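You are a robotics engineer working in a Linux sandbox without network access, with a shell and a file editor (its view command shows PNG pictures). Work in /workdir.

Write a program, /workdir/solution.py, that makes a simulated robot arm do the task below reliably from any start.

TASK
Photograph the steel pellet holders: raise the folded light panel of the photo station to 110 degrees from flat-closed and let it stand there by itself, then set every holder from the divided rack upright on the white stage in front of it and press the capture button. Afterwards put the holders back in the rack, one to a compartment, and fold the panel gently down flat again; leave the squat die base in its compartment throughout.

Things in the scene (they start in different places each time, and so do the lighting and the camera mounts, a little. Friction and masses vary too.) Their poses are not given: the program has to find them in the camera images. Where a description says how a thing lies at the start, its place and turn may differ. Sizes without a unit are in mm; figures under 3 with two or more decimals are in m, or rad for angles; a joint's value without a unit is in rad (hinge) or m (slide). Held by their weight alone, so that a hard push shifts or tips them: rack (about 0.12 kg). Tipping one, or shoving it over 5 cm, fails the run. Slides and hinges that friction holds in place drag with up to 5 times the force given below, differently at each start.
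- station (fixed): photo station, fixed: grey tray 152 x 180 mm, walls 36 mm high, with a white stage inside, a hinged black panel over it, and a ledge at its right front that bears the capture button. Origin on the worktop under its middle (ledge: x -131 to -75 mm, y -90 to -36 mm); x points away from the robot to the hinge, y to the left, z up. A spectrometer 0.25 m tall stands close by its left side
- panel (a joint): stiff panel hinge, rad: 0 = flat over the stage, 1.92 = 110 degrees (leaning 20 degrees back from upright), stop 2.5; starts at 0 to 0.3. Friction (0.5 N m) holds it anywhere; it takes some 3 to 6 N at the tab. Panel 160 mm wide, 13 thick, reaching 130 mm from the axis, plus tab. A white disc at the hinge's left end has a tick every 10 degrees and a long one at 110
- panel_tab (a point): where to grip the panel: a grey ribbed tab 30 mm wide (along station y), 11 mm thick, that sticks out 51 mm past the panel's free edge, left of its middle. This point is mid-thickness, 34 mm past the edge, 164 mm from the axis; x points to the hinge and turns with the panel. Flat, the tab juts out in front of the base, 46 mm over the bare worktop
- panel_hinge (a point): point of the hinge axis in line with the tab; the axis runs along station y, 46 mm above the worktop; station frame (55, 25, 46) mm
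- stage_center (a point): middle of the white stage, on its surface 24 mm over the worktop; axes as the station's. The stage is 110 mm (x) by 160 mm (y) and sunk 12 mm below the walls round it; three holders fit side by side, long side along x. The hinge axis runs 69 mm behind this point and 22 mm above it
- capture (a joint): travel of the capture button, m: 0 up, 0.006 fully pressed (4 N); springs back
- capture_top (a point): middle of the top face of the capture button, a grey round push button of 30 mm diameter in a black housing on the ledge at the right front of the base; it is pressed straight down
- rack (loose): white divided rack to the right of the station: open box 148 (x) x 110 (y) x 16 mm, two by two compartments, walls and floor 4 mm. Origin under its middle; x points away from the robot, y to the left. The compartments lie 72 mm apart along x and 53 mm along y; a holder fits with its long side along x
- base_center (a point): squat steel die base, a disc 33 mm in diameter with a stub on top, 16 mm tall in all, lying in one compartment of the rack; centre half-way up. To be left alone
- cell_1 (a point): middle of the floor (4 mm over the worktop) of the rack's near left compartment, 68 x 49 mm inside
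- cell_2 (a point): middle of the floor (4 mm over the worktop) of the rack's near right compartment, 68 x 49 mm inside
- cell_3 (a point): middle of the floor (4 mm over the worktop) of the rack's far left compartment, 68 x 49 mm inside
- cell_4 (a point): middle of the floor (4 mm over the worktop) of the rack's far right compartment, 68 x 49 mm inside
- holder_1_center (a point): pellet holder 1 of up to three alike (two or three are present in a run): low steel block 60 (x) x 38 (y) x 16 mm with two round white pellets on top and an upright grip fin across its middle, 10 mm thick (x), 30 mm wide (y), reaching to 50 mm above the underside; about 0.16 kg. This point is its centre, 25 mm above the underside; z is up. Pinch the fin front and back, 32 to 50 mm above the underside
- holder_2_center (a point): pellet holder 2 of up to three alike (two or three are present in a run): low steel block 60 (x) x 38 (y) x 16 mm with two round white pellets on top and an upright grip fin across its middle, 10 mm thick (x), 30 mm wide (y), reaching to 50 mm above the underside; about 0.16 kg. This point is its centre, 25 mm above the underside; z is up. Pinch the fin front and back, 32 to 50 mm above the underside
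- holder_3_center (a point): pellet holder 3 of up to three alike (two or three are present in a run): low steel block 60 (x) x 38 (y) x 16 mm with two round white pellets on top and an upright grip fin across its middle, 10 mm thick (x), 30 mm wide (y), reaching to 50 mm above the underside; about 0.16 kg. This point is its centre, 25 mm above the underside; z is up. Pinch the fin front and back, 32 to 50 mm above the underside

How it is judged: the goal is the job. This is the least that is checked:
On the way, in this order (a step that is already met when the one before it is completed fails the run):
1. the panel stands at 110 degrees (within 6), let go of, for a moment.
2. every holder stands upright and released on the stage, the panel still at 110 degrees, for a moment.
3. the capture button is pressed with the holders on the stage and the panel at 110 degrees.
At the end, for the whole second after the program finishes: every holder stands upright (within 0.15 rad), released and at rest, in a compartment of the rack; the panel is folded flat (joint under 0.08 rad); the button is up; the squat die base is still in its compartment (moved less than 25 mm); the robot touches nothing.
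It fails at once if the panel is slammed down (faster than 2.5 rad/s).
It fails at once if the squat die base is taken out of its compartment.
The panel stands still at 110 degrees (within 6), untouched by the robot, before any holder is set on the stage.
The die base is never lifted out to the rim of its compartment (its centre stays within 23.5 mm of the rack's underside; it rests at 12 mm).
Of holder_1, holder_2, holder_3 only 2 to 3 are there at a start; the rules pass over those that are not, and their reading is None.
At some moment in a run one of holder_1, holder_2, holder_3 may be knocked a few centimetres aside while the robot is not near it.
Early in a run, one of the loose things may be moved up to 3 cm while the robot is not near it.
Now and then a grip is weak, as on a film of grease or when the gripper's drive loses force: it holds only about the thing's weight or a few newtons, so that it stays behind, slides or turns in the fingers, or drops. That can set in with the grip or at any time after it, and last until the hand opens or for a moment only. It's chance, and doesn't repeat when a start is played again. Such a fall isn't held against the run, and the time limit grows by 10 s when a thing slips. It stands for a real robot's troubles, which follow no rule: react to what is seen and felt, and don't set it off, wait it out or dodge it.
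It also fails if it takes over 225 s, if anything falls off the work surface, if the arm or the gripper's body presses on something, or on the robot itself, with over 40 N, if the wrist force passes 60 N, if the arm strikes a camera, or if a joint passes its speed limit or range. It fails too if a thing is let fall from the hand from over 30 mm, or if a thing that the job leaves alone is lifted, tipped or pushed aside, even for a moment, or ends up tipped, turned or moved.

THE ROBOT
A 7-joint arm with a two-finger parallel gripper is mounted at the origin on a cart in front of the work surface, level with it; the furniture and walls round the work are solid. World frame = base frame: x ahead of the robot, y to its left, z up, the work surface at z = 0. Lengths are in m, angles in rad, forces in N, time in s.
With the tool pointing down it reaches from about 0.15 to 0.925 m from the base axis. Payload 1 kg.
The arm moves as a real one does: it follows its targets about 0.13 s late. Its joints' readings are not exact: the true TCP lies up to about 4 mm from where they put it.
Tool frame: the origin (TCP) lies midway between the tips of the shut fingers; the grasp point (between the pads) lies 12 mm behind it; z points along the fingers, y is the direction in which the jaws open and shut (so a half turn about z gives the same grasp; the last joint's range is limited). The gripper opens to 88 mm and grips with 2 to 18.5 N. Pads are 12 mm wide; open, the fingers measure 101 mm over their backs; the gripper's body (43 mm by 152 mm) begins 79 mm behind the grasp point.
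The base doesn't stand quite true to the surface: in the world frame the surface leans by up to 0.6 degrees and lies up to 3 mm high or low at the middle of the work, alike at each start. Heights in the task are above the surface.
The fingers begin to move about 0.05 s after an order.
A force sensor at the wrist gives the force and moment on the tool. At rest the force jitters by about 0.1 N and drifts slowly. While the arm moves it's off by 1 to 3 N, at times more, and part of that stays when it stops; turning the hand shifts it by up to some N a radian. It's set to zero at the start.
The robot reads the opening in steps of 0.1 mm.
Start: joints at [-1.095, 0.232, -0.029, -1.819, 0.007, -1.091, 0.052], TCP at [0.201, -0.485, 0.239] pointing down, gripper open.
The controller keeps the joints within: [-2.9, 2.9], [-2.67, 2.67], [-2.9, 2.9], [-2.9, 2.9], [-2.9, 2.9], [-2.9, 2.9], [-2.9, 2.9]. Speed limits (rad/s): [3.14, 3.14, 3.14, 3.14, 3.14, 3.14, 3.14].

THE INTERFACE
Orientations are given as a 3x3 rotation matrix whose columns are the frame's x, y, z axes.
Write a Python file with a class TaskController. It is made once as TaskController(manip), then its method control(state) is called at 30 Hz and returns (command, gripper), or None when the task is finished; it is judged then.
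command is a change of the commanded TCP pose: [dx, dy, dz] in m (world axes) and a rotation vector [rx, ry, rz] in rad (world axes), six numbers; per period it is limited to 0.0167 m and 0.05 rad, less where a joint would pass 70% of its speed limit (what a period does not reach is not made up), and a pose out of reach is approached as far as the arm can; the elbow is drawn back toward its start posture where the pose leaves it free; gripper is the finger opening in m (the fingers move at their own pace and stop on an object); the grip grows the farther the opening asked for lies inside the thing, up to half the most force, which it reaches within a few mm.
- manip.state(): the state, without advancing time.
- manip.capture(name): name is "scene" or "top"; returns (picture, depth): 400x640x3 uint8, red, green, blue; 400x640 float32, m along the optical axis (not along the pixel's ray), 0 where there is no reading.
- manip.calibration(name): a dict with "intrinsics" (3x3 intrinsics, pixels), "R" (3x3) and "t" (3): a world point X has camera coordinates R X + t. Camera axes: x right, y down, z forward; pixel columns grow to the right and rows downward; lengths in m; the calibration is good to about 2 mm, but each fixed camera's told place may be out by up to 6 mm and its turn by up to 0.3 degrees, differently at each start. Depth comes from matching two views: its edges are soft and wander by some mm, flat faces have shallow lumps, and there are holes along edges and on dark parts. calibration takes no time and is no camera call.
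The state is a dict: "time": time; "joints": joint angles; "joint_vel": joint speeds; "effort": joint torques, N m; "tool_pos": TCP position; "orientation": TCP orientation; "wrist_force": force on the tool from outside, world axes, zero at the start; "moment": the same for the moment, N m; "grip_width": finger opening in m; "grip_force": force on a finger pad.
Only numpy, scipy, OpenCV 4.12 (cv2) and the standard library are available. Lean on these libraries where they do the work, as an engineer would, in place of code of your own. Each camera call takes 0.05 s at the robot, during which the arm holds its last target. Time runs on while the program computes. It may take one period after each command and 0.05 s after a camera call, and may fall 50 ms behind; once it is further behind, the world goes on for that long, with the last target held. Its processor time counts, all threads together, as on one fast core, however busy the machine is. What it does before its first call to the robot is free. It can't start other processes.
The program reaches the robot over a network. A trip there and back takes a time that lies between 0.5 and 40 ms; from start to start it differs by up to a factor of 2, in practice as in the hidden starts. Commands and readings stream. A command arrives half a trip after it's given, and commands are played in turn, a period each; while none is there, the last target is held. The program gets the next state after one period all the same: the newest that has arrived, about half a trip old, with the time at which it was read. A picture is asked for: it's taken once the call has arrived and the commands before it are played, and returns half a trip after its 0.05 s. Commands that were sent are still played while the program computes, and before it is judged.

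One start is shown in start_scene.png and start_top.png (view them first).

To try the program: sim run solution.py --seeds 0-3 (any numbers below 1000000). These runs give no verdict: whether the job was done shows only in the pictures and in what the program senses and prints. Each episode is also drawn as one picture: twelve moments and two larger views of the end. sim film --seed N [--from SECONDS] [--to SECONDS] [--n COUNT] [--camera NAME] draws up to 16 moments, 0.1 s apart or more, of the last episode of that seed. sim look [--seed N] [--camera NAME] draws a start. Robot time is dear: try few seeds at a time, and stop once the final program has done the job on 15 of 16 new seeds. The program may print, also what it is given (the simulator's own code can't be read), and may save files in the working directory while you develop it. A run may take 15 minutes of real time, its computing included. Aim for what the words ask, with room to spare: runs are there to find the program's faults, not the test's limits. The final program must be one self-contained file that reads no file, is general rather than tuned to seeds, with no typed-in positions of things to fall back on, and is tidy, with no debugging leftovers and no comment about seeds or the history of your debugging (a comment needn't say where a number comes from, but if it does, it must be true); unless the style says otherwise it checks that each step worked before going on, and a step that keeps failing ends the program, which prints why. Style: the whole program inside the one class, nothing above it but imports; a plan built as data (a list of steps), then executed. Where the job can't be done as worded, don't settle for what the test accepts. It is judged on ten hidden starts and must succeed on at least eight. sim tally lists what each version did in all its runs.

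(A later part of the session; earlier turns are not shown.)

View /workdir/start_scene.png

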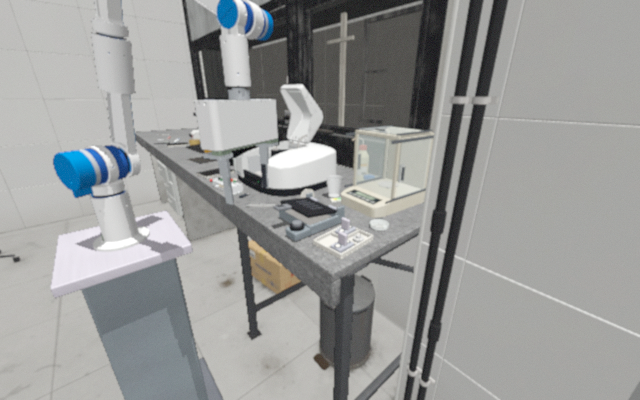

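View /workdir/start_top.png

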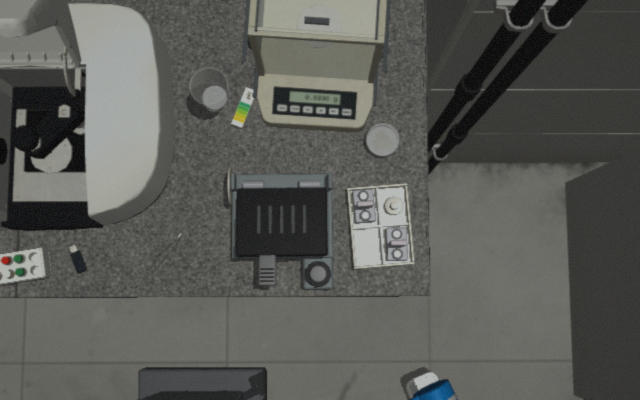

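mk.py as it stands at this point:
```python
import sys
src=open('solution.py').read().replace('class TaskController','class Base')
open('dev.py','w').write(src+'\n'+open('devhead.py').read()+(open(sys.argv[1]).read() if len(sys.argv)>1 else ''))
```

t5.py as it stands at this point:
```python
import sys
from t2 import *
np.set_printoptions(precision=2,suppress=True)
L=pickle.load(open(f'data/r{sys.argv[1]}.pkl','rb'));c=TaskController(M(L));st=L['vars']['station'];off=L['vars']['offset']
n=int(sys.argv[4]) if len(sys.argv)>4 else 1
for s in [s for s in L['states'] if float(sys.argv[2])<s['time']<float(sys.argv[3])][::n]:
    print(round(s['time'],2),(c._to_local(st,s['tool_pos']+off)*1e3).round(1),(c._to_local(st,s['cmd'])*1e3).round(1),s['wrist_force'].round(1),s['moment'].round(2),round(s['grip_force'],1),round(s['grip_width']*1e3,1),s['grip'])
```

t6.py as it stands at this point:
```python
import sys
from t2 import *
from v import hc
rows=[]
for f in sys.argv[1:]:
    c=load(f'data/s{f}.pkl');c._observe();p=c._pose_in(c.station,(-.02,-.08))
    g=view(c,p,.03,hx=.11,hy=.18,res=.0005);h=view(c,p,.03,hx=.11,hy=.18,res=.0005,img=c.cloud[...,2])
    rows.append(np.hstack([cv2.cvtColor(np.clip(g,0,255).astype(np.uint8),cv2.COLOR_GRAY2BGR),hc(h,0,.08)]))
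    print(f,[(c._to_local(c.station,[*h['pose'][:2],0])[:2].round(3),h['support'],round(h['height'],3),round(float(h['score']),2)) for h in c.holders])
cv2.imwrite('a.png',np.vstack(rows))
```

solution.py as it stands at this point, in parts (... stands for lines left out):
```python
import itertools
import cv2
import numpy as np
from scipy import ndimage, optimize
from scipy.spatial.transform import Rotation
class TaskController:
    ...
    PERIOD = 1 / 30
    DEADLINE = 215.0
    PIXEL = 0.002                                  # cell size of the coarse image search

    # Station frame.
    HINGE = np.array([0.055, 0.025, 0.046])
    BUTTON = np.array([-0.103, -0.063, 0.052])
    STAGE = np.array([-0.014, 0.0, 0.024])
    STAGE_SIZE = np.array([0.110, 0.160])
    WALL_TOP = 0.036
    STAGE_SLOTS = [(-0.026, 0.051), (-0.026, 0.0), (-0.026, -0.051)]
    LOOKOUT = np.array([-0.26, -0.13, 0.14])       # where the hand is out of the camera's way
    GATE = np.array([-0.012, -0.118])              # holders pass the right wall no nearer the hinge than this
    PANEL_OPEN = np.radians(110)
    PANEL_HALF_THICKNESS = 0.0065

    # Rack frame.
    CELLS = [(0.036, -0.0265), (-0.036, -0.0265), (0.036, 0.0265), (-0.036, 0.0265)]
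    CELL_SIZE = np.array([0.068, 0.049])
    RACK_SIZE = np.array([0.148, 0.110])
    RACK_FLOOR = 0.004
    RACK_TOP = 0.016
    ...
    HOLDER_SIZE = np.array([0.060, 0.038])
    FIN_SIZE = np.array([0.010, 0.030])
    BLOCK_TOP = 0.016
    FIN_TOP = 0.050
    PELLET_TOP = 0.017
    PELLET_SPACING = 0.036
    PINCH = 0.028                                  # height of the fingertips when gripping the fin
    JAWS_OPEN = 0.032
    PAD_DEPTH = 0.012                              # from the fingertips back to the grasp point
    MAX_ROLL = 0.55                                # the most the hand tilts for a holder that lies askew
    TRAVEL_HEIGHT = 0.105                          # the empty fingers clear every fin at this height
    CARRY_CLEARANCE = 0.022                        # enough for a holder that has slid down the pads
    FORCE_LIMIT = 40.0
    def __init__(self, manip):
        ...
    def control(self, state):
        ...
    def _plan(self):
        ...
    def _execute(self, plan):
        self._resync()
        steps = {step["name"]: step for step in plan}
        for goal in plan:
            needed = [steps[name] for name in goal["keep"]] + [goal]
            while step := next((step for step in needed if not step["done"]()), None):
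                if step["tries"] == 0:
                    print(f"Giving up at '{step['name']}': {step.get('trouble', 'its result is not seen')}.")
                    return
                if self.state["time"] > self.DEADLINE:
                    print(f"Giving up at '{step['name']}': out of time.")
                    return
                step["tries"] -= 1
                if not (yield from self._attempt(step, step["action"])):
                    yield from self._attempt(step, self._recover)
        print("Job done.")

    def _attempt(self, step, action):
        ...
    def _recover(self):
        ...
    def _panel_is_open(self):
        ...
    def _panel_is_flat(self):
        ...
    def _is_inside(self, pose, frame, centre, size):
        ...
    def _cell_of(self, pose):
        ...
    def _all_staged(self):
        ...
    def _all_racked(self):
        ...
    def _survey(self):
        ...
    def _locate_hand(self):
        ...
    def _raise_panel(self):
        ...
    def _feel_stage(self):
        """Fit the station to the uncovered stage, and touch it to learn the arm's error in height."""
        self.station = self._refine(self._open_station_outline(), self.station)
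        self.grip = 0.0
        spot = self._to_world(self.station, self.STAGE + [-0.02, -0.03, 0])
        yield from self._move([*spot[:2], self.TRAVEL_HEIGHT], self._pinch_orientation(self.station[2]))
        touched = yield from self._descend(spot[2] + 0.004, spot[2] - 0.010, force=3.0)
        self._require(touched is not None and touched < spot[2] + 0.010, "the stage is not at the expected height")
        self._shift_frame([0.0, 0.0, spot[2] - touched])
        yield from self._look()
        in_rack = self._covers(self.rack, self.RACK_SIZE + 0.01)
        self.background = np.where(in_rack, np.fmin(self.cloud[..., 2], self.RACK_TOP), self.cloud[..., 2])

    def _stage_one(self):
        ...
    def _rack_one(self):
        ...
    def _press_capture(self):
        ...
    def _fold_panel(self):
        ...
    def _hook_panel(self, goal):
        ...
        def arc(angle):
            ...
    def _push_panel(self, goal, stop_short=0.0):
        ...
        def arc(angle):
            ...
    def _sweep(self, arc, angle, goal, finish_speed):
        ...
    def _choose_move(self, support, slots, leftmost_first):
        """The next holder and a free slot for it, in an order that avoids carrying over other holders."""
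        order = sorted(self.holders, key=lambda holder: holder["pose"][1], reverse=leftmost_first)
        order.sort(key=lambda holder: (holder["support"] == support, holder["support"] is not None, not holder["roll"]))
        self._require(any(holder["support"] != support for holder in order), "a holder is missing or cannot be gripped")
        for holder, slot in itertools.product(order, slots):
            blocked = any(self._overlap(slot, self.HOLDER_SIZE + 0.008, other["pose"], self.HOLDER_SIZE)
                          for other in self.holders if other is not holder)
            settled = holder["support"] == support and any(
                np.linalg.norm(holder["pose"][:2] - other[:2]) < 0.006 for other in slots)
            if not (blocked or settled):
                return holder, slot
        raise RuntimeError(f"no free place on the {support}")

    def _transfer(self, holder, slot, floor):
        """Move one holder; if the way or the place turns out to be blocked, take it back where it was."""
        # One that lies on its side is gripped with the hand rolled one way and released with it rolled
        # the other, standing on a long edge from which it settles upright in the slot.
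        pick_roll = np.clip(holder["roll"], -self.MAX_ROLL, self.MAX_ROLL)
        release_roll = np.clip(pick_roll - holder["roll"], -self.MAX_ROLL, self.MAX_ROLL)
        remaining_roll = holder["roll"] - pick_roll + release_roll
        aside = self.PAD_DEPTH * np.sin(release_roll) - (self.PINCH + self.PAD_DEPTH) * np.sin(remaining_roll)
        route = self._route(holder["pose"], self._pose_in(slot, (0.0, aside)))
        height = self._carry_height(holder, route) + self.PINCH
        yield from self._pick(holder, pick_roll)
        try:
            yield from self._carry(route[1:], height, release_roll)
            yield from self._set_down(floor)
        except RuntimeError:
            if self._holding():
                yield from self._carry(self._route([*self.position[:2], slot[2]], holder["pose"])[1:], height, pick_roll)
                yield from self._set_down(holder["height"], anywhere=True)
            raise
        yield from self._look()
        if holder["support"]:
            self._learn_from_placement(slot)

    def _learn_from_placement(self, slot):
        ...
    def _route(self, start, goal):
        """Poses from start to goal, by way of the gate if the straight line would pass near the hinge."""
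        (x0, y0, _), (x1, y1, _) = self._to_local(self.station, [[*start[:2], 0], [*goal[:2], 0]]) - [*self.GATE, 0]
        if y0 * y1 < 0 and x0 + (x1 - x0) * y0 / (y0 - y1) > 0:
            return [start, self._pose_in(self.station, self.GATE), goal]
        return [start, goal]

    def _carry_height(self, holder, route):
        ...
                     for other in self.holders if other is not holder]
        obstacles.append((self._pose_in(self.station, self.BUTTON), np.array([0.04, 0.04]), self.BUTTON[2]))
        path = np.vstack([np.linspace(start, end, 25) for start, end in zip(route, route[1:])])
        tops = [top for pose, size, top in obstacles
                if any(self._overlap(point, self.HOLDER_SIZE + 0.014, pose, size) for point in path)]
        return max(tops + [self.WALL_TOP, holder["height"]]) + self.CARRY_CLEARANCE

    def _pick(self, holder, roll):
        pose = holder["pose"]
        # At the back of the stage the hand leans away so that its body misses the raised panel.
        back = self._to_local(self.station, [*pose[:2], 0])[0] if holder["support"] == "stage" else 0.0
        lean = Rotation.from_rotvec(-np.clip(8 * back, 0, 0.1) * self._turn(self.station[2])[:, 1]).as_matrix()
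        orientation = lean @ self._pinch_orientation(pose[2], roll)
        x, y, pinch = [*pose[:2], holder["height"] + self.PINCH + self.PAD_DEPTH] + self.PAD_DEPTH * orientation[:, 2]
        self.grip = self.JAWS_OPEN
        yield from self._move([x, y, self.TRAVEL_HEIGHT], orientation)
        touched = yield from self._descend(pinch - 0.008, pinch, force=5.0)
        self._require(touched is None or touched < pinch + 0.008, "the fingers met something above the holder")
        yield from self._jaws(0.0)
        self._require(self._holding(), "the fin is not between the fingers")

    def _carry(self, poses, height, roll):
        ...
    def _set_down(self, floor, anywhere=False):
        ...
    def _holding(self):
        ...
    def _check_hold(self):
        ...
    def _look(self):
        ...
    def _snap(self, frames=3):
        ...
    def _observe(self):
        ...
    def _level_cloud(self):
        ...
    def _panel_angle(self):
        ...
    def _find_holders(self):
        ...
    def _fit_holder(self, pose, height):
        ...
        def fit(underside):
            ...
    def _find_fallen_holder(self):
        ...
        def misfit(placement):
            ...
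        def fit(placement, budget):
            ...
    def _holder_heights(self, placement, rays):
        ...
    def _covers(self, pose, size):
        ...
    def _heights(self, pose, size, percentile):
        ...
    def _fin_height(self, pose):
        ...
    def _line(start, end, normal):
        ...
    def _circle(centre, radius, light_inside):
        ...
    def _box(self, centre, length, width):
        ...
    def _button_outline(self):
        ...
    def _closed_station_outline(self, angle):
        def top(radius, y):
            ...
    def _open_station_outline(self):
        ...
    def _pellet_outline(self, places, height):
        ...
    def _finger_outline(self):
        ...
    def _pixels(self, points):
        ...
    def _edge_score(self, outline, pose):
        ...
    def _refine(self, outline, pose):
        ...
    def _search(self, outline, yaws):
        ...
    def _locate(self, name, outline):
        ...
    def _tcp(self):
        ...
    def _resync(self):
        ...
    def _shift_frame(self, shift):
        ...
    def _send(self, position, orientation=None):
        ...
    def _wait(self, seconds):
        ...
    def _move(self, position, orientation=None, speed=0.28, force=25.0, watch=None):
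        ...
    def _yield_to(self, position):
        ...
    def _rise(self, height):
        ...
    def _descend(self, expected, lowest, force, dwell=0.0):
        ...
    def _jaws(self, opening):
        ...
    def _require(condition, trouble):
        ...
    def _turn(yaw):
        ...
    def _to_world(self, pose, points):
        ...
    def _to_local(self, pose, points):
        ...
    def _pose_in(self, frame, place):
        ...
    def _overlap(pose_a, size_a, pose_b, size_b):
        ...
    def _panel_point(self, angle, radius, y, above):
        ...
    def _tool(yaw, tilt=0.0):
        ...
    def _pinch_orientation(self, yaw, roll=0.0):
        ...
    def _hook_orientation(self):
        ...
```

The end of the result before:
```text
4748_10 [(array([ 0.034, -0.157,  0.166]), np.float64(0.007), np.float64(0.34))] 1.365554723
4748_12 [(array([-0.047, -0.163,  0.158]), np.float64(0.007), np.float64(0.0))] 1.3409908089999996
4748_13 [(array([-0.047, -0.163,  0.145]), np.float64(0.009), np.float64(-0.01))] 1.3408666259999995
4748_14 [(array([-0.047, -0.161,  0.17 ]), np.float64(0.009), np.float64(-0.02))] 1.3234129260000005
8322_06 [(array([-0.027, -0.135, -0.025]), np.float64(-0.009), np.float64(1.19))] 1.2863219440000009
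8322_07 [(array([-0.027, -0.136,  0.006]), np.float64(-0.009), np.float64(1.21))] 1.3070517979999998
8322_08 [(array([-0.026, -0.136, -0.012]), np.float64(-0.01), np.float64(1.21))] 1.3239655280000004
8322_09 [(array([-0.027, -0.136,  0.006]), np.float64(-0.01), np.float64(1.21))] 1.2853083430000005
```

```bash
cd /workdir; cp log.py mis.py; cat >> mis.py <<'E'
    n=0
    def _transfer(s,h,slot,floor):
        if len(s.home_cells)==3: d={0:(.034,0,0),4:(0,.016,0),6:(-.014,0,0)}.get(s.n)
        else:
            d={0:(.034,0,0),1:(0,-.092,0)}.get(s.n)
            if s.pressed and not hasattr(s,'once'): s.once=1;slot=s._pose_in(s.station,(-.03,-.095));floor=.024;d=(0,0,.25)
        s.n+=1
        if h['roll']: s.P('fallen',h)
        if d: slot=s._pose_in(slot,d)+[0,0,d[2]];s.P('MISPLACE',d)
        yield from super()._transfer(h,slot,floor)
E
sed -i 's/if pk>4/if pk>6/' log.py mis.py; python3 mk.py mis.py; sim run dev.py --seeds 1,5 | sed 's/np.float64//g'
```

```text
seed 1: ran (109.06 s, 5.82 s of it while the program computed)
  peaks (forces smoothed over 0.04 s; joint_speed as a share of its limit): {'wrist_N': 14.81, 'joint_speed': 0.48}
  printed:
    tag 4748
      0.1 look#1 panel 4.4 rack (1.0 -186.0 7.5d) R(-33.3 27.6 3.0d) R(36.6 27.7 -2.3d) R(32.9 -26.0 -1.1d) minscore 0.88
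      4.1 offset [-6.3  6.5  0. ] station [ 0.521 -0.188 -0.055]
      9.8 sweep True peak 13.6
      15.4 sweep True peak 9.3
      17.5 look#3 panel 109.7 rack (0.6 -186.3 7.5d) R(-33.3 27.6 3.0d) R(36.6 27.7 -2.3d) R(32.9 -26.0 -1.1d) minscore 0.88
      22.9 descend 3.0 contact -4.5
      22.9 offset [-6.3  6.5  0.5] station [ 0.52  -0.187 -0.048]
      24.9 look#4 panel 110.0 rack (0.1 -186.9 7.1d) R(-33.3 27.6 3.0d) R(32.9 -25.9 -1.1d) R(36.6 27.8 -2.3d) minscore 0.88
      25.6 MISPLACE (0.034, 0, 0)
      37.2 look#5 panel 110.5 rack (0.1 -186.8 7.1d) S(-9.3 57.8 0.2d) R(-33.3 27.6 3.0d) R(32.9 -26.0 -1.1d) minscore 0.88
      47.8 look#6 panel 110.5 rack (0.1 -186.8 7.1d) S(-9.2 57.8 0.2d) S(-26.6 -1.4 0.4d) R(32.9 -26.0 -1.1d) minscore 0.88
      48.5 offset [-6.7  6.5  0.5] station [ 0.52  -0.187 -0.048]
      59.0 look#7 panel 110.4 rack (-0.6 -186.9 6.6d) S(-9.2 57.8 0.1d) S(-26.6 -1.4 0.4d) S(-26.2 -51.9 -0.1d) minscore 0.87
      59.6 offset [-6.8  6.5  0.5] station [ 0.52  -0.187 -0.048]
      63.7 descend 7.0 contact -5.8
      65.4 look#8 panel 110.0 rack (-0.6 -186.9 6.6d) S(-9.2 57.8 0.2d) S(-26.6 -1.4 0.4d) S(-26.2 -52.0 -0.1d) minscore 0.87
      76.3 look#9 panel 110.4 rack (-0.6 -186.9 6.6d) S(-9.2 57.8 0.2d) S(-26.6 -1.4 0.4d) R(36.0 -25.9 0.3d) minscore 0.88
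      77.0 offset [-6.8  6.5  0.5] station [ 0.52  -0.187 -0.048]
      77.0 MISPLACE (0, 0.016, 0)
      83.8 descend 3.5 contact 11.8
      86.3 look#10 panel 110.2 rack (-0.6 -186.9 6.5d) S(-9.2 57.8 0.2d) ??11(31.0 -150.1 6.5d) R(36.1 -25.9 0.3d) minscore 0.88
      93.3 descend 3.5 contact 9.0
      95.8 look#11 panel 110.3 rack (-0.6 -186.9 6.6d) S(-9.2 57.8 0.2d) R(36.0 -26.0 0.3d) R(36.1 32.2 0.2d) minscore 0.87
      96.5 MISPLACE (-0.014, 0, 0)
      103.8 descend 3.5 contact 12.0
    Traceback (most recent call last):
      File "/workdir/dev.py", line 767, in control
        try: r=super().control(st)
               ~~~~~~~~~~~~~~~^^^^
      File "/workdir/dev.py", line 80, in control
        return next(self.script, None)
      File "/workdir/dev.py", line 111, in _execute
        if not (yield from self._attempt(step, step["action"])):
                ^^^^^^^^^^^^^^^^^^^^^^^^^^^^^^^^^^^^^^^^^^^^^^
      File "/workdir/dev.py", line 117, in _attempt
        yield from action()
      File "/workdir/dev.py", line 213, in _rack_one
        yield from self._transfer(*self._choose_move("rack", slots, leftmost_first=False), self.RACK_FLOOR)
      File "/workdir/dev.py", line 804, in _transfer
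        yield from super()._transfer(h,slot,floor)
      File "/workdir/dev.py", line 324, in _transfer
        yield from self._look()
      File "/workdir/dev.py", line 395, in _look
        self._observe()
        ~~~~~~~~~~~~~^^
      File "/workdir/dev.py", line 779, in _observe
        s.P('look#%d panel %.1f rack'%(len(s.L['snaps']),np.degrees(s.panel)),f(s.station,s.rack),*['%s%s'%({'rack':'R','stage':'S',None:'??%.0f'%(h['height']*1e3)}[h['support']],f(s.rack if h['support']=='rack' else s.station,h['pose'])) for h in s.holders],'minscore %.2f'%min([h['score'] for h in s.holders]+[9]))
                                                                                                                                                                                                                                                                                        ~^^^^^^^^^
    KeyError: 'score'
seed 5: ran (72.42 s, 4.53 s of it while the program computed)
  peaks (forces smoothed over 0.04 s; joint_speed as a share of its limit): {'wrist_N': 15.99, 'joint_speed': 0.48}
  printed:
    tag 8322
      0.1 look#1 panel 13.5 rack (-10.3 -191.6 1.2d) R(35.5 26.5 -3.7d) R(37.3 -26.9 3.2d) minscore 0.99
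      4.1 offset [-2.8 -0.4  0. ] station [ 0.524 -0.194 -0.096]
      9.2 sweep True peak 10.3
      14.8 sweep True peak 7.1
      16.9 look#3 panel 109.7 rack (-9.9 -191.1 1.3d) R(35.5 26.5 -3.6d) R(37.3 -26.9 3.2d) minscore 0.98
      22.2 descend 3.0 contact -4.5
      22.2 offset [-2.8 -0.4  0.5] station [ 0.524 -0.193 -0.092]
      24.2 look#4 panel 109.7 rack (-10.5 -191.3 1.1d) R(35.5 26.5 -3.6d) R(37.3 -26.9 3.2d) minscore 0.98
      24.9 MISPLACE (0.034, 0, 0)
    29.3 s, stage holders: the holder slipped out of the fingers
      31.2 look#5 panel 109.4 rack (-10.4 -191.3 1.1d) R(32.7 27.1 -3.5d) R(37.2 -26.9 3.2d) minscore 0.98
      31.8 MISPLACE (0, -0.092, 0)
      42.0 look#6 panel 109.3 rack (-13.7 -191.3 1.7d) S(-26.7 -42.2 0.3d) R(37.5 -26.8 3.0d) minscore 0.98
      42.7 offset [-3.2 -0.3  0.5] station [ 0.524 -0.193 -0.092]
      52.0 descend 3.5 contact 6.5
      54.5 look#7 panel 109.6 rack (-13.7 -191.3 1.7d) S(-25.6 48.8 -0.1d) S(-14.0 -60.2 -0.2d) minscore 0.99
      55.2 offset [-2.9 -0.4  0.5] station [ 0.524 -0.193 -0.092]
      59.2 descend 7.0 contact -5.8
      61.0 look#8 panel 109.5 rack (-13.7 -191.3 1.7d) S(-25.5 48.8 -0.1d) S(-14.0 -60.2 -0.1d) minscore 0.99
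      61.7 MISPLACE (0, 0, 0.25)
      67.2 descend 3.5 contact 12.1
    Traceback (most recent call last):
      File "/workdir/dev.py", line 767, in control
        try: r=super().control(st)
               ~~~~~~~~~~~~~~~^^^^
      File "/workdir/dev.py", line 80, in control
        return next(self.script, None)
      File "/workdir/dev.py", line 111, in _execute
        if not (yield from self._attempt(step, step["action"])):
                ^^^^^^^^^^^^^^^^^^^^^^^^^^^^^^^^^^^^^^^^^^^^^^
      File "/workdir/dev.py", line 117, in _attempt
        yield from action()
      File "/workdir/dev.py", line 213, in _rack_one
        yield from self._transfer(*self._choose_move("rack", slots, leftmost_first=False), self.RACK_FLOOR)
      File "/workdir/dev.py", line 804, in _transfer
        yield from super()._transfer(h,slot,floor)
      File "/workdir/dev.py", line 324, in _transfer
        yield from self._look()
      File "/workdir/dev.py", line 395, in _look
        self._observe()
        ~~~~~~~~~~~~~^^
      File "/workdir/dev.py", line 779, in _observe
        s.P('look#%d panel %.1f rack'%(len(s.L['snaps']),np.degrees(s.panel)),f(s.station,s.rack),*['%s%s'%({'rack':'R','stage':'S',None:'??%.0f'%(h['height']*1e3)}[h['support']],f(s.rack if h['support']=='rack' else s.station,h['pose'])) for h in s.holders],'minscore %.2f'%min([h['score'] for h in s.holders]+[9]))
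                                                                                                                                                                                                                                                                                        ~^^^^^^^^^
    KeyError: 'score'
seed 1 drawn, picture: /workdir/pics/film_20_1.png
seed 5 drawn, picture: /workdir/pics/film_20_5.png
2 run
```

```bash
cd /workdir; sed -i "s/h\['score'\]/h.get('score',9)/" log.py; cp log.py mis.py; cat >> mis.py <<'E'
    def _transfer(s,h,slot,floor):
        d=None;D=s.__dict__.setdefault('did',set())
        if h['roll']: s.P('fallen',h)
        elif len(s.home_cells)==3:
            if 'c' not in D: D.add('c');slot=s._pose_in(s.station,(.009,.051));d=(0,0,0)
            elif s.pressed and 'a' not in D: D.add('a');d=(-.014,0,0)
        elif 'b' not in D: D.add('b');slot=s._pose_in(s.station,(-.026,-.092));d=(0,0,0)
        elif s.pressed and 'a' not in D: D.add('a');slot=s._pose_in(s.station,(-.03,-.095));floor=.024;d=(0,0,.25)
        if d: slot=s._pose_in(slot,d)+[0,0,d[2]];s.P('MISPLACE',d)
        yield from super()._transfer(h,slot,floor)
E
python3 mk.py mis.py; sim run dev.py --seeds 3,5 | sed 's/np.float64//g'
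```

```text
seed 3: ran (126.92 s, 5.49 s of it while the program computed)
  peaks (forces smoothed over 0.04 s; joint_speed as a share of its limit): {'wrist_N': 15.51, 'joint_speed': 0.47}
  printed:
    tag 8886
      0.1 look#1 panel 13.8 rack (-34.0 -180.4 0.8d) R(34.7 -25.0 0.6d) R(-38.9 -25.5 -2.7d) R(36.7 28.7 2.2d) minscore 1.01
      3.8 offset [-2.  -4.3  0. ] station [ 0.52  -0.29  -0.045]
      8.9 sweep True peak 12.3
      14.4 sweep True peak 8.7
      16.6 look#3 panel 109.8 rack (-33.9 -180.4 0.7d) R(34.7 -25.0 0.6d) R(-39.0 -25.5 -2.8d) R(36.7 28.7 2.2d) minscore 1.01
      21.9 descend 3.0 contact -4.5
      21.9 offset [-2.  -4.3  0.5] station [ 0.52  -0.29  -0.042]
      23.9 look#4 panel 110.0 rack (-34.4 -180.4 0.6d) R(34.7 -25.0 0.6d) R(-39.0 -25.5 -2.8d) R(36.7 28.7 2.2d) minscore 1.01
      24.6 MISPLACE (0, 0, 0)
    29.4 s, stage holders: the holder slipped out of the fingers
      31.1 look#5 panel 109.9 rack (-35.5 -177.3 2.0d) R(31.9 -20.5 0.4d) R(-38.8 -26.2 -2.7d) R(36.5 26.4 9.1d) minscore 1.03
      42.5 look#6 panel 110.1 rack (-35.5 -177.2 2.0d) S(-26.2 50.2 -0.2d) R(31.9 -20.5 0.4d) R(-38.8 -26.2 -2.8d) minscore 1.03
      43.2 offset [-2.2 -4.3  0.5] station [ 0.52  -0.29  -0.042]
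      53.6 look#7 panel 110.0 rack (-37.7 -175.6 2.2d) R(-38.6 -26.0 -3.0d) S(-26.2 50.2 -0.2d) S(-26.5 -0.3 -0.0d) minscore 1.06
      54.3 offset [-2.6 -4.3  0.5] station [ 0.52  -0.29  -0.042]
      64.0 look#8 panel 110.0 rack (-38.3 -175.6 1.9d) S(-26.2 50.2 -0.2d) S(-26.5 -0.3 -0.0d) S(-26.0 -51.6 0.2d) minscore 1.04
      64.6 offset [-2.6 -4.3  0.5] station [ 0.52  -0.29  -0.042]
      68.7 descend 7.0 contact -5.9
      70.5 look#9 panel 110.0 rack (-38.3 -175.6 1.9d) S(-26.2 50.2 -0.3d) S(-26.6 -0.3 -0.0d) S(-26.0 -51.6 0.1d) minscore 1.04
      71.2 MISPLACE (-0.014, 0, 0)
      77.6 descend 3.5 contact 10.2
      80.0 look#10 panel 110.1 rack (-38.3 -175.6 1.9d) S(-26.2 50.2 -0.2d) S(-26.6 -0.4 -0.0d) ??11(-15.8 -201.5 3.3d) minscore 0.61
      89.9 look#11 panel 109.9 rack (-40.8 -175.9 1.1d) S(-26.2 50.2 -0.2d) S(-26.6 -0.3 0.0d) R(39.0 -26.5 0.6d) minscore 1.05
      101.2 look#12 panel 110.0 rack (-40.8 -175.8 1.1d) S(-26.2 50.2 -0.3d) R(39.0 -26.5 0.7d) R(-36.0 -26.6 0.0d) minscore 1.04
      101.8 offset [-2.6 -4.3  0.5] station [ 0.52  -0.29  -0.042]
      112.3 look#13 panel 110.2 rack (-40.8 -175.8 1.1d) R(39.0 -26.5 0.7d) R(-36.1 -26.5 -0.0d) R(36.0 26.6 0.2d) minscore 1.01
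      113.0 offset [-2.6 -4.3  0.5] station [ 0.52  -0.29  -0.042]
      121.8 sweep True peak 9.1
      123.0 descend 7.0 contact -10.9
      124.8 look#14 panel -0.4 rack (-40.8 -175.9 1.1d) R(39.0 -26.5 0.6d) R(-36.1 -26.5 -0.0d) R(36.0 26.6 0.2d) minscore 1.01
    Job done.
seed 5: ran (133.86 s, 7.53 s of it while the program computed)
  peaks (forces smoothed over 0.04 s; joint_speed as a share of its limit): {'wrist_N': 18.08, 'joint_speed': 0.58}
  printed:
    tag 8322
      0.1 look#1 panel 13.5 rack (-10.3 -191.6 1.2d) R(35.5 26.5 -3.7d) R(37.3 -26.9 3.2d) minscore 0.99
      4.1 offset [-2.8 -0.4  0. ] station [ 0.524 -0.194 -0.096]
      9.2 sweep True peak 10.3
      14.8 sweep True peak 7.1
      16.9 look#3 panel 109.7 rack (-9.9 -191.1 1.3d) R(35.5 26.5 -3.6d) R(37.3 -26.9 3.2d) minscore 0.98
      22.2 descend 3.0 contact -4.5
      22.2 offset [-2.8 -0.4  0.5] station [ 0.524 -0.193 -0.092]
      24.2 look#4 panel 109.7 rack (-10.4 -191.3 1.1d) R(35.5 26.5 -3.6d) R(37.3 -26.9 3.2d) minscore 0.98
      24.9 MISPLACE (0, 0, 0)
      31.7 descend 3.5 contact 12.1
      34.0 look#5 panel 109.6 rack (-10.7 -191.4 1.1d) R(37.3 -26.7 3.4d) ??-10(-27.4 -136.1 -2.1d) minscore 0.98
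      35.5 fallen {'pose': array([ 0.48434375, -0.3263213 , -0.12966662]), 'height': (-0.010130496000403475), 'roll': (1.2325285001303765), 'support': None}
      41.8 CARRY peak 6.9
      46.1 look#6 panel 109.6 rack (-10.7 -191.4 1.1d) S(-26.6 48.2 -0.2d) R(37.3 -26.7 3.5d) minscore 0.98
      54.1 descend 3.5 contact 16.0
      56.4 look#7 panel 109.7 rack (-10.7 -191.4 1.1d) S(-8.1 32.8 0.2d) S(-29.6 -11.7 -4.2d) minscore 0.99
      61.1 descend 7.0 contact -5.9
      62.9 look#8 panel 109.6 rack (-10.7 -191.4 1.1d) S(-8.1 32.8 0.4d) S(-29.6 -11.7 -4.1d) minscore 0.99
      63.5 MISPLACE (0, 0, 0.25)
      69.3 descend 3.5 contact 12.1
      71.6 look#9 panel 109.6 rack (-10.7 -191.5 1.1d) S(-8.1 32.8 0.2d) ??-9(-20.7 -138.0 12.5d) minscore 1.01
      73.1 fallen {'pose': array([ 0.49082121, -0.32889503,  0.12673149]), 'height': (-0.008500168322092432), 'roll': (1.1530717775853627), 'support': None}
      79.4 CARRY peak 7.4
      83.6 look#10 panel 109.7 rack (-10.7 -191.5 1.1d) S(-8.1 32.8 0.2d) S(-27.1 -51.5 0.3d) minscore 1.00
      89.7 CARRY peak 6.4
      94.4 look#11 panel 109.6 rack (-10.7 -191.5 1.1d) S(-8.1 32.8 0.2d) R(34.5 -25.8 0.4d) minscore 0.98
      95.1 offset [-3.8 -0.3  0.5] station [ 0.524 -0.193 -0.092]
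    99.2 s, rack holders: the holder slipped out of the fingers
      101.1 look#12 panel 109.6 rack (-10.7 -191.5 1.1d) S(-8.1 32.8 0.2d) R(34.5 -25.8 0.4d) minscore 0.98
    105.9 s, rack holders: the holder slipped out of the fingers
      107.7 look#13 panel 109.5 rack (-10.7 -191.5 1.1d) S(-8.4 33.0 0.0d) R(34.5 -25.8 0.3d) minscore 0.97
      119.1 look#14 panel 109.9 rack (-10.7 -191.5 1.1d) R(35.7 27.7 -0.1d) R(34.5 -25.8 0.4d) minscore 0.98
      119.8 offset [-4.1 -0.3  0.5] station [ 0.524 -0.193 -0.092]
      128.7 sweep True peak 7.7
      130.0 descend 7.0 contact -10.9
      131.8 look#15 panel -0.3 rack (-10.7 -191.5 1.1d) R(35.7 27.7 -0.1d) R(34.5 -25.8 0.4d) minscore 0.98
    Job done.
seed 3 drawn, picture: /workdir/pics/film_22_3.png
seed 5 drawn, picture: /workdir/pics/film_22_5.png
2 run
```

```bash
cd /workdir; python3 t5.py 8322 98.2 99.3 2; echo; python3 t5.py 8322 104.9 106 2; echo;  python3 t5.py 8322 87.5 89.8 3; python3 t6.py 8322_06 8322_07 8322_12
```

View /workdir/pics/film_22_5.png

```text
98.23 [-8.4 32.8 52.7] [-8.1 32.8 52. ] [ 1.3 -0.2 -0.2] [-0.   -0.06 -0.04] 0.0 32.0 0.032
98.3 [-8.4 32.8 52.2] [-8.1 32.8 52. ] [ 1.1 -0.  -0.2] [ 0.01 -0.07 -0.03] 0.0 32.0 0.032
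98.37 [-8.5 32.8 52.1] [-8.1 32.8 52. ] [ 1.2 -0.  -0.3] [-0.01 -0.07 -0.03] 0.0 32.0 0.0
98.43 [-8.6 32.8 52.1] [-8.1 32.8 52. ] [ 1.3 -0.1 -0.3] [ 0.01 -0.07 -0.02] 0.0 29.9 0.0
98.5 [-8.6 32.8 52. ] [-8.1 32.8 52. ] [ 1.2  0.1 -0.2] [ 0.   -0.07 -0.02] 0.0 20.5 0.0
98.57 [-8.8 32.9 52. ] [-8.1 32.8 52. ] [ 1.5 -0.4 -1. ] [-0.04 -0.04 -0.  ] 9.4 9.9 0.0
98.63 [-8.8 32.9 52. ] [-8.1 32.8 52. ] [ 1.5 -0.2  0.5] [-0.   -0.06 -0.03] 9.2 9.9 0.0
98.7 [-8.8 32.9 52. ] [-8.1 32.8 52. ] [ 1.7 -0.1  0.9] [-0.03 -0.12 -0.02] 9.2 9.9 0.0
98.77 [-8.8 32.9 52. ] [-8.1 32.8 53.3] [1.4 0.1 0.6] [-0.01 -0.07 -0.01] 9.2 9.9 0.0
98.83 [-8.9 32.9 52. ] [-8.1 32.8 56.8] [ 1.5 -0.   0.2] [ 0.01 -0.07 -0.02] 9.3 9.9 0.0
98.9 [-9.2 32.9 52. ] [-8.1 32.8 61.7] [ 1.3 -0.2 -1.4] [-0.01 -0.09 -0.  ] 9.3 9.9 0.0
98.97 [-9.8 33.1 53.3] [-8.1 32.8 67.5] [ 0.4 -0.3 -1.2] [-0.02 -0.11 -0.04] 9.2 9.9 0.0
99.03 [-9.8 33.1 57.2] [-8.1 32.8 73.5] [ 0.1  0.2 -1.7] [ 0.   -0.07 -0.02] 9.2 9.9 0.0
99.1 [-9.5 32.9 62.8] [-8.1 32.8 78.9] [ 1.7 -0.6 -1. ] [ 0.01 -0.04 -0.03] 9.2 9.9 0.0
99.17 [-9.  32.8 69.1] [-8.1 32.8 83.2] [ 2.  -0.2  0.1] [ 0.01 -0.06 -0.01] 9.2 9.8 0.0
99.23 [-8.3 32.7 75.4] [-8.1 32.8 85.3] [ 1.6 -0.2  0.7] [ 0.01 -0.08 -0.02] 0.0 4.5 0.0

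104.91 [-8.4 32.8 52.7] [-8.1 32.8 52. ] [ 1.3 -0.1  0. ] [-0.   -0.09 -0.02] 0.0 32.0 0.032
104.97 [-8.4 32.8 52.2] [-8.1 32.8 52. ] [ 1.2 -0.1  0.2] [ 0.   -0.09 -0.03] 0.0 32.0 0.032
105.04 [-8.4 32.8 52.1] [-8.1 32.8 52. ] [ 1.3 -0.1 -0.2] [ 0.   -0.09 -0.03] 0.0 32.0 0.0
105.11 [-8.4 32.8 52.1] [-8.1 32.8 52. ] [ 1.3 -0.  -0.1] [ 0.03 -0.09 -0.03] 0.0 29.9 0.0
105.17 [-8.5 32.8 52.1] [-8.1 32.8 52. ] [ 1.4 -0.   0.1] [ 0.   -0.08 -0.03] 0.0 20.5 0.0
105.24 [-8.6 32.8 52. ] [-8.1 32.8 52. ] [ 1.7  0.1 -1.3] [ 0.01 -0.02 -0.02] 9.3 9.9 0.0
105.31 [-8.6 32.8 52. ] [-8.1 32.8 52. ] [ 1.5 -0.1  0.4] [-0.01 -0.07 -0.02] 9.2 9.9 0.0
105.38 [-8.6 32.8 52. ] [-8.1 32.8 52. ] [ 1.4 -0.   0.6] [-0.   -0.07 -0.01] 9.2 9.9 0.0
105.44 [-8.6 32.9 52. ] [-8.1 32.8 53.3] [ 1.4 -0.2  0.4] [-0.02 -0.08 -0.02] 7.2 10.0 0.0
105.51 [-8.6 32.9 52. ] [-8.1 32.8 56.8] [1.7 0.  0.1] [-0.   -0.1  -0.03] 4.2 10.0 0.0
105.58 [-9.  32.9 52. ] [-8.1 32.8 61.7] [ 1.   0.2 -0.1] [-0.02 -0.12 -0.02] 4.1 10.0 0.0
105.64 [-9.9 33.1 53.2] [-8.1 32.8 67.5] [ 1.2 -0.4 -1.2] [-0.01 -0.14 -0.03] 4.1 10.0 0.0
105.71 [-10.   33.1  57.1] [-8.1 32.8 73.5] [ 1.   0.1 -1. ] [ 0.   -0.09 -0.02] 4.1 10.0 0.0
105.78 [-9.7 33.  62.7] [-8.1 32.8 78.9] [ 1.2 -0.3 -0.4] [ 0.   -0.02 -0.03] 4.1 10.0 0.0
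105.84 [-9.2 32.8 69.1] [-8.1 32.8 83.2] [ 1.2  0.4 -0.1] [-0.01 -0.03 -0.01] 4.1 9.9 0.0
105.91 [-8.6 32.8 75.2] [-8.1 32.8 85.3] [ 1.7  0.2 -0.2] [ 0.   -0.06 -0.03] 0.0 5.1 0.0
105.97 [-8.  32.7 80.6] [-8.1 32.8 89.1] [ 1.   0.7 -0.4] [-0.   -0.06 -0.02] 0.0 1.2 0.0

87.52 [-28.3 -51.5  51.9] [-27.1 -51.5  52. ] [1.  0.4 3.1] [ 0.11  0.03 -0.03] 9.3 9.9 0.0
87.62 [-28.2 -51.5  51.9] [-27.1 -51.5  52.3] [0.7 0.6 4. ] [ 0.12  0.07 -0.02] 9.3 9.9 0.0
87.72 [-28.2 -51.6  51.9] [-27.1 -51.5  56.8] [0.7 0.6 3.8] [ 0.11  0.07 -0.04] 9.3 9.9 0.0
87.82 [-29.1 -51.2  52.4] [-27.1 -51.5  64.5] [ 1.3 -0.  -1.7] [-0.01 -0.07 -0.02] 9.2 9.9 0.0
87.92 [-30.7 -50.6  56.9] [-27.1 -51.5  73.5] [ 1.3 -0.7 -2.4] [ 0.   -0.07 -0.02] 9.2 9.9 0.0
88.02 [-30.4 -50.8  65.4] [-27.1 -51.5  81.2] [ 0.9 -0.9 -1.8] [-0.01 -0.05 -0.03] 9.2 9.9 0.0
88.12 [-29.1 -51.2  75. ] [-27.1 -51.5  85.7] [ 0.3  0.4 -1.7] [-0.02 -0.07 -0.02] 9.2 9.9 0.0
88.22 [-28.4 -51.5  82.4] [-27.1 -51.5  86. ] [ 0.1 -0.1 -2.5] [-0.01 -0.08 -0.03] 9.2 9.9 0.0
88.32 [-28.3 -51.6  85.6] [-26.9 -52.1  86. ] [ 0.8 -0.1 -1.2] [-0.03 -0.06 -0.05] 9.2 9.9 0.0
88.42 [-28.5 -51.4  85.9] [-25.2 -59.9  86. ] [ 1.1  0.3 -1.6] [ 0.02 -0.07 -0.04] 9.2 9.9 0.0
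88.52 [-27.8 -54.   86.7] [-22.  -73.8  86. ] [ 1.1  0.9 -1.1] [ 0.06 -0.07 -0.01] 9.2 9.9 0.0
88.62 [-25.2 -63.6  87.1] [-18.3 -90.3  86. ] [ 2.   0.3 -1.5] [ 0.05 -0.09 -0.04] 9.2 9.9 0.0
88.72 [-21.8 -78.5  86.8] [ -14.8 -105.5   86. ] [ 1.3 -1.  -2.3] [ 0.01 -0.08 -0.02] 9.2 9.9 0.0
88.82 [-18.4 -95.   86.3] [ -12.5 -115.7   86. ] [ 0.6  0.6 -1.4] [-0.02 -0.08 -0.02] 9.2 9.9 0.0
88.92 [ -15.5 -109.1   86. ] [ -11.8 -118.6   86. ] [ 2.4 -0.2 -1.8] [-0.04 -0.09 -0.02] 9.2 9.9 0.0
89.02 [ -14.  -117.1   85.8] [  -8.7 -126.7   86. ] [ 1.3 -0.5 -1.4] [-0.03 -0.07 -0.02] 9.2 9.9 0.0
89.12 [ -12.7 -120.9   85.8] [  -3.  -141.8   86. ] [ 1.7  0.8 -2. ] [ 0.06 -0.07 -0.02] 9.2 9.9 0.0
89.22 [  -8.3 -130.2   86.1] [   4.3 -160.9   86. ] [ 1.3  0.8 -1.2] [ 0.06 -0.08 -0.02] 9.2 9.9 0.0
89.32 [  -1.7 -146.5   86.3] [  12. -181.   86.] [ 1.4  1.5 -2.2] [ 0.02 -0.06 -0.04] 9.2 9.9 0.0
89.42 [   5.6 -165.9   86.2] [  18.9 -199.1   86. ] [ 1.7  0.6 -2.5] [ 0.03 -0.08 -0.02] 9.2 9.9 0.0
89.52 [  13.  -185.7   86.1] [  23.9 -212.2   86. ] [ 0.6 -1.3 -3.3] [ 0.   -0.07 -0.02] 9.2 9.9 0.0
89.62 [  19.2 -202.8   85.9] [  25.8 -217.3   86. ] [-0.6 -1.  -0.5] [-0.03 -0.08 -0.03] 9.2 9.9 0.0
89.72 [  23.1 -214.    85.7] [  25.8 -217.3   86. ] [ 2.  -0.4 -1.2] [-0.05 -0.08 -0.03] 9.2 9.9 0.0
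8322_06 [(array([-0.027,  0.048]), 'stage', np.float64(0.024), 1.02), (array([ 0.027, -0.217]), 'rack', 0.004, 0.98)]
8322_07 [(array([-0.008,  0.033]), 'stage', np.float64(0.024), 1.01), (array([-0.03 , -0.012]), 'stage', np.float64(0.024), 0.99)]
8322_12 [(array([-0.008,  0.033]), 'stage', np.float64(0.024), 1.02), (array([ 0.024, -0.217]), 'rack', 0.004, 0.98)]
```

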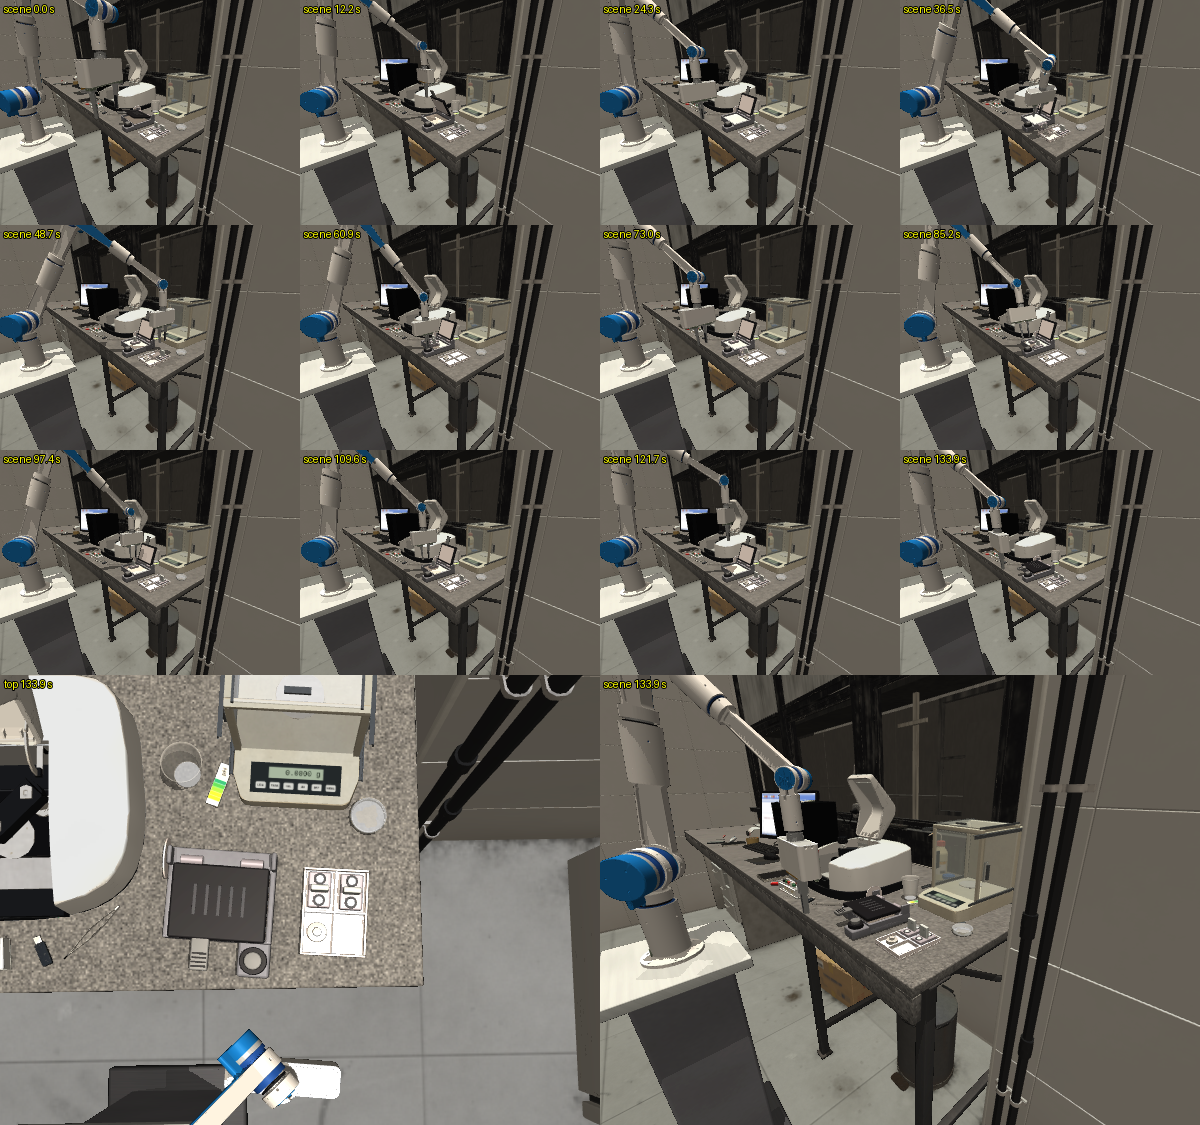

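```bash
cd /workdir; python3 - <<'E'
s=open('solution.py').read()
def rep(a,b):
    global s
    assert s.count(a)==1,a
    s=s.replace(a,b)
rep('''        yield from self._pick(holder, pick_roll)
''','''        yield from self._straddle(holder, pick_roll)
        self._check_still_free(slot, holder)
        yield from self._jaws(0.0)
        self._require(self._holding(), "the fin is not between the fingers")
''')
rep('''    def _pick(self, holder, roll):
''','''    def _check_still_free(self, slot, holder):
        """A last look at the destination, which is in view while the hand is at the holder."""
        self._snap(frames=2)
        self._level_cloud()
        others = [other for other in self._find_holders() if np.linalg.norm(other["pose"][:2] - holder["pose"][:2]) > 0.02]
        self._require(self._is_free(slot, others, margin=0.002), "a holder has moved into the chosen place")

    def _is_free(self, slot, holders, margin):
        return not any(self._overlap(slot, self.HOLDER_SIZE + 2 * margin, holder["pose"], self.HOLDER_SIZE)
                       for holder in holders)

    def _straddle(self, holder, roll):
        """Bring the open fingers down on either side of the fin."""
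''')
rep('''"the fingers met something above the holder")
        yield from self._jaws(0.0)
        self._require(self._holding(), "the fin is not between the fingers")
''','''"the fingers met something above the holder")
''')
a=s.index("        for holder, slot in itertools.product(order");b=s.index("        raise RuntimeError(f\"no free")
s=s[:a]+'''        # A holder that is already there is moved only if it is off its slot and so blocks the others.
        for holder, slot in itertools.product(order, slots):
            on_a_slot = any(np.linalg.norm(holder["pose"][:2] - place[:2]) < 0.006 for place in slots)
            others = [other for other in self.holders if other is not holder]
            if not (on_a_slot and holder["support"] == support) and self._is_free(slot, others, margin=0.004):
                return holder, slot
'''+s[b:]
rep('''        (x0, y0, _), (x1, y1, _) = self._to_local(self.station, [[*start[:2], 0], [*goal[:2], 0]]) - [*self.GATE, 0]
        if y0 * y1 < 0 and x0 + (x1 - x0) * y0 / (y0 - y1) > 0:
''','''        ends = self._to_local(self.station, [[*start[:2], 0], [*goal[:2], 0]])
        x, y, _ = ends[ends[:, 1].argsort()].T
        if y[0] < self.RIGHT_WALL < y[1] and np.interp(self.GATE[1], y, x) > self.GATE[0]:
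''')
rep('''    WALL_TOP = 0.036
''','''    WALL_TOP = 0.036
    RIGHT_WALL = -0.090
''')
rep("touched < spot[2] + 0.010","touched < spot[2] + 0.008")
rep('''                    yield from self._attempt(step, self._recover)
''','''                    yield from self._attempt(step, self._recover)
            print(f"{self.state['time']:.1f} s, {goal['name']}: done (panel {np.degrees(self.panel):.1f} degrees, "
                  f"holders on {[holder['support'] for holder in self.holders]})")
''')
open('solution.py','w').write(s)
E
cp log.py mis.py; cat >> mis.py <<'E'
    def _push_panel(s,goal,**k):
        if not hasattr(s,'o'): s.o=1;goal+=.12
        yield from super()._push_panel(goal,**k)
    def _transfer(s,h,slot,floor):
        if floor>.02 and s.state['time']>50 and not hasattr(s,'b'): s.b=1;slot=s._pose_in(s.station,(.0095,-.051));s.P('BACK')
        yield from super()._transfer(h,slot,floor)
    def _check_still_free(s,slot,h):
        super()._check_still_free(slot,h);s.P('sees',len(s._find_holders()))
E
python3 mk.py mis.py; sim run dev.py --seeds 4 | sed 's/np.float64//g'
```

```text
seed 4: ran (100.39 s, 4.35 s of it while the program computed)
  peaks (forces smoothed over 0.04 s; joint_speed as a share of its limit): {'wrist_N': 14.16, 'joint_speed': 0.47}
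  printed:
    tag 1075
      0.1 look#1 panel 7.9 rack (-51.3 -187.1 -4.3d) R(-37.1 -26.9 1.2d) R(35.2 -25.2 3.1d) minscore 0.94
    0.1 s, survey: done (panel 7.9 degrees, holders on ['rack', 'rack'])
      3.9 offset [-7.2  1.4  0. ] station [ 0.533 -0.25   0.011]
    3.9 s, locate hand: done (panel 7.9 degrees, holders on ['rack', 'rack'])
      9.3 sweep True peak 12.4
      15.2 sweep True peak 9.2
      17.4 look#3 panel 115.9 rack (-51.4 -187.1 -4.3d) R(-37.1 -26.9 1.2d) R(35.2 -25.2 3.1d) minscore 0.94
      23.1 sweep True peak 7.6
      26.0 look#4 panel 109.0 rack (-51.4 -187.1 -4.3d) R(-37.1 -27.0 1.3d) R(35.2 -25.2 3.1d) minscore 0.93
    26.6 s, raise panel: done (panel 109.0 degrees, holders on ['rack', 'rack'])
      31.3 descend 3.0 contact -4.5
      31.3 offset [-7.2  1.4  0.5] station [ 0.532 -0.25   0.016]
      33.3 look#5 panel 109.3 rack (-51.6 -187.0 -4.6d) R(-37.1 -26.9 1.2d) R(35.2 -25.2 3.1d) minscore 0.94
    34.0 s, feel stage: done (panel 109.3 degrees, holders on ['rack', 'rack'])
      36.9 sees 0
      45.2 look#7 panel 109.6 rack (-51.6 -187.0 -4.6d) S(-26.9 48.2 -0.7d) R(35.2 -25.2 3.1d) minscore 0.93
      45.9 offset [-7.9  1.4  0.5] station [ 0.532 -0.25   0.016]
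      49.1 sees 1
      56.4 look#9 panel 109.5 rack (-52.0 -187.0 -4.7d) S(-26.9 48.2 -0.5d) S(-26.4 -1.7 -0.3d) minscore 0.97
      57.1 offset [-8.2  1.4  0.5] station [ 0.532 -0.25   0.016]
    57.1 s, stage holders: done (panel 109.5 degrees, holders on ['stage', 'stage'])
      61.2 descend 7.0 contact -5.9
      62.9 look#10 panel 109.4 rack (-52.0 -187.0 -4.7d) S(-27.0 48.2 -0.5d) S(-26.4 -1.7 -0.3d) minscore 0.97
    63.6 s, press capture: done (panel 109.4 degrees, holders on ['stage', 'stage'])
      66.7 sees 0
      74.0 look#12 panel 109.6 rack (-52.0 -187.0 -4.6d) S(-26.9 48.2 -0.5d) R(34.8 -25.3 0.5d) minscore 0.97
      74.6 offset [-9.   1.4  0.5] station [ 0.532 -0.25   0.016]
      77.8 sees 1
      85.9 look#14 panel 109.6 rack (-52.0 -187.0 -4.6d) R(34.8 -25.3 0.5d) R(-36.4 -24.0 -0.0d) minscore 0.94
      86.5 offset [-9.3  1.4  0.5] station [ 0.532 -0.25   0.016]
    86.5 s, rack holders: done (panel 109.6 degrees, holders on ['rack', 'rack'])
      95.5 sweep True peak 9.4
      96.6 descend 7.0 contact -11.0
      98.4 look#15 panel -0.3 rack (-52.0 -187.0 -4.6d) R(34.8 -25.3 0.5d) R(-36.4 -24.0 -0.0d) minscore 0.94
    99.1 s, fold panel: done (panel -0.3 degrees, holders on ['rack', 'rack'])
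    Job done.
seed 4 drawn, picture: /workdir/pics/film_23_4.png
1 run
```

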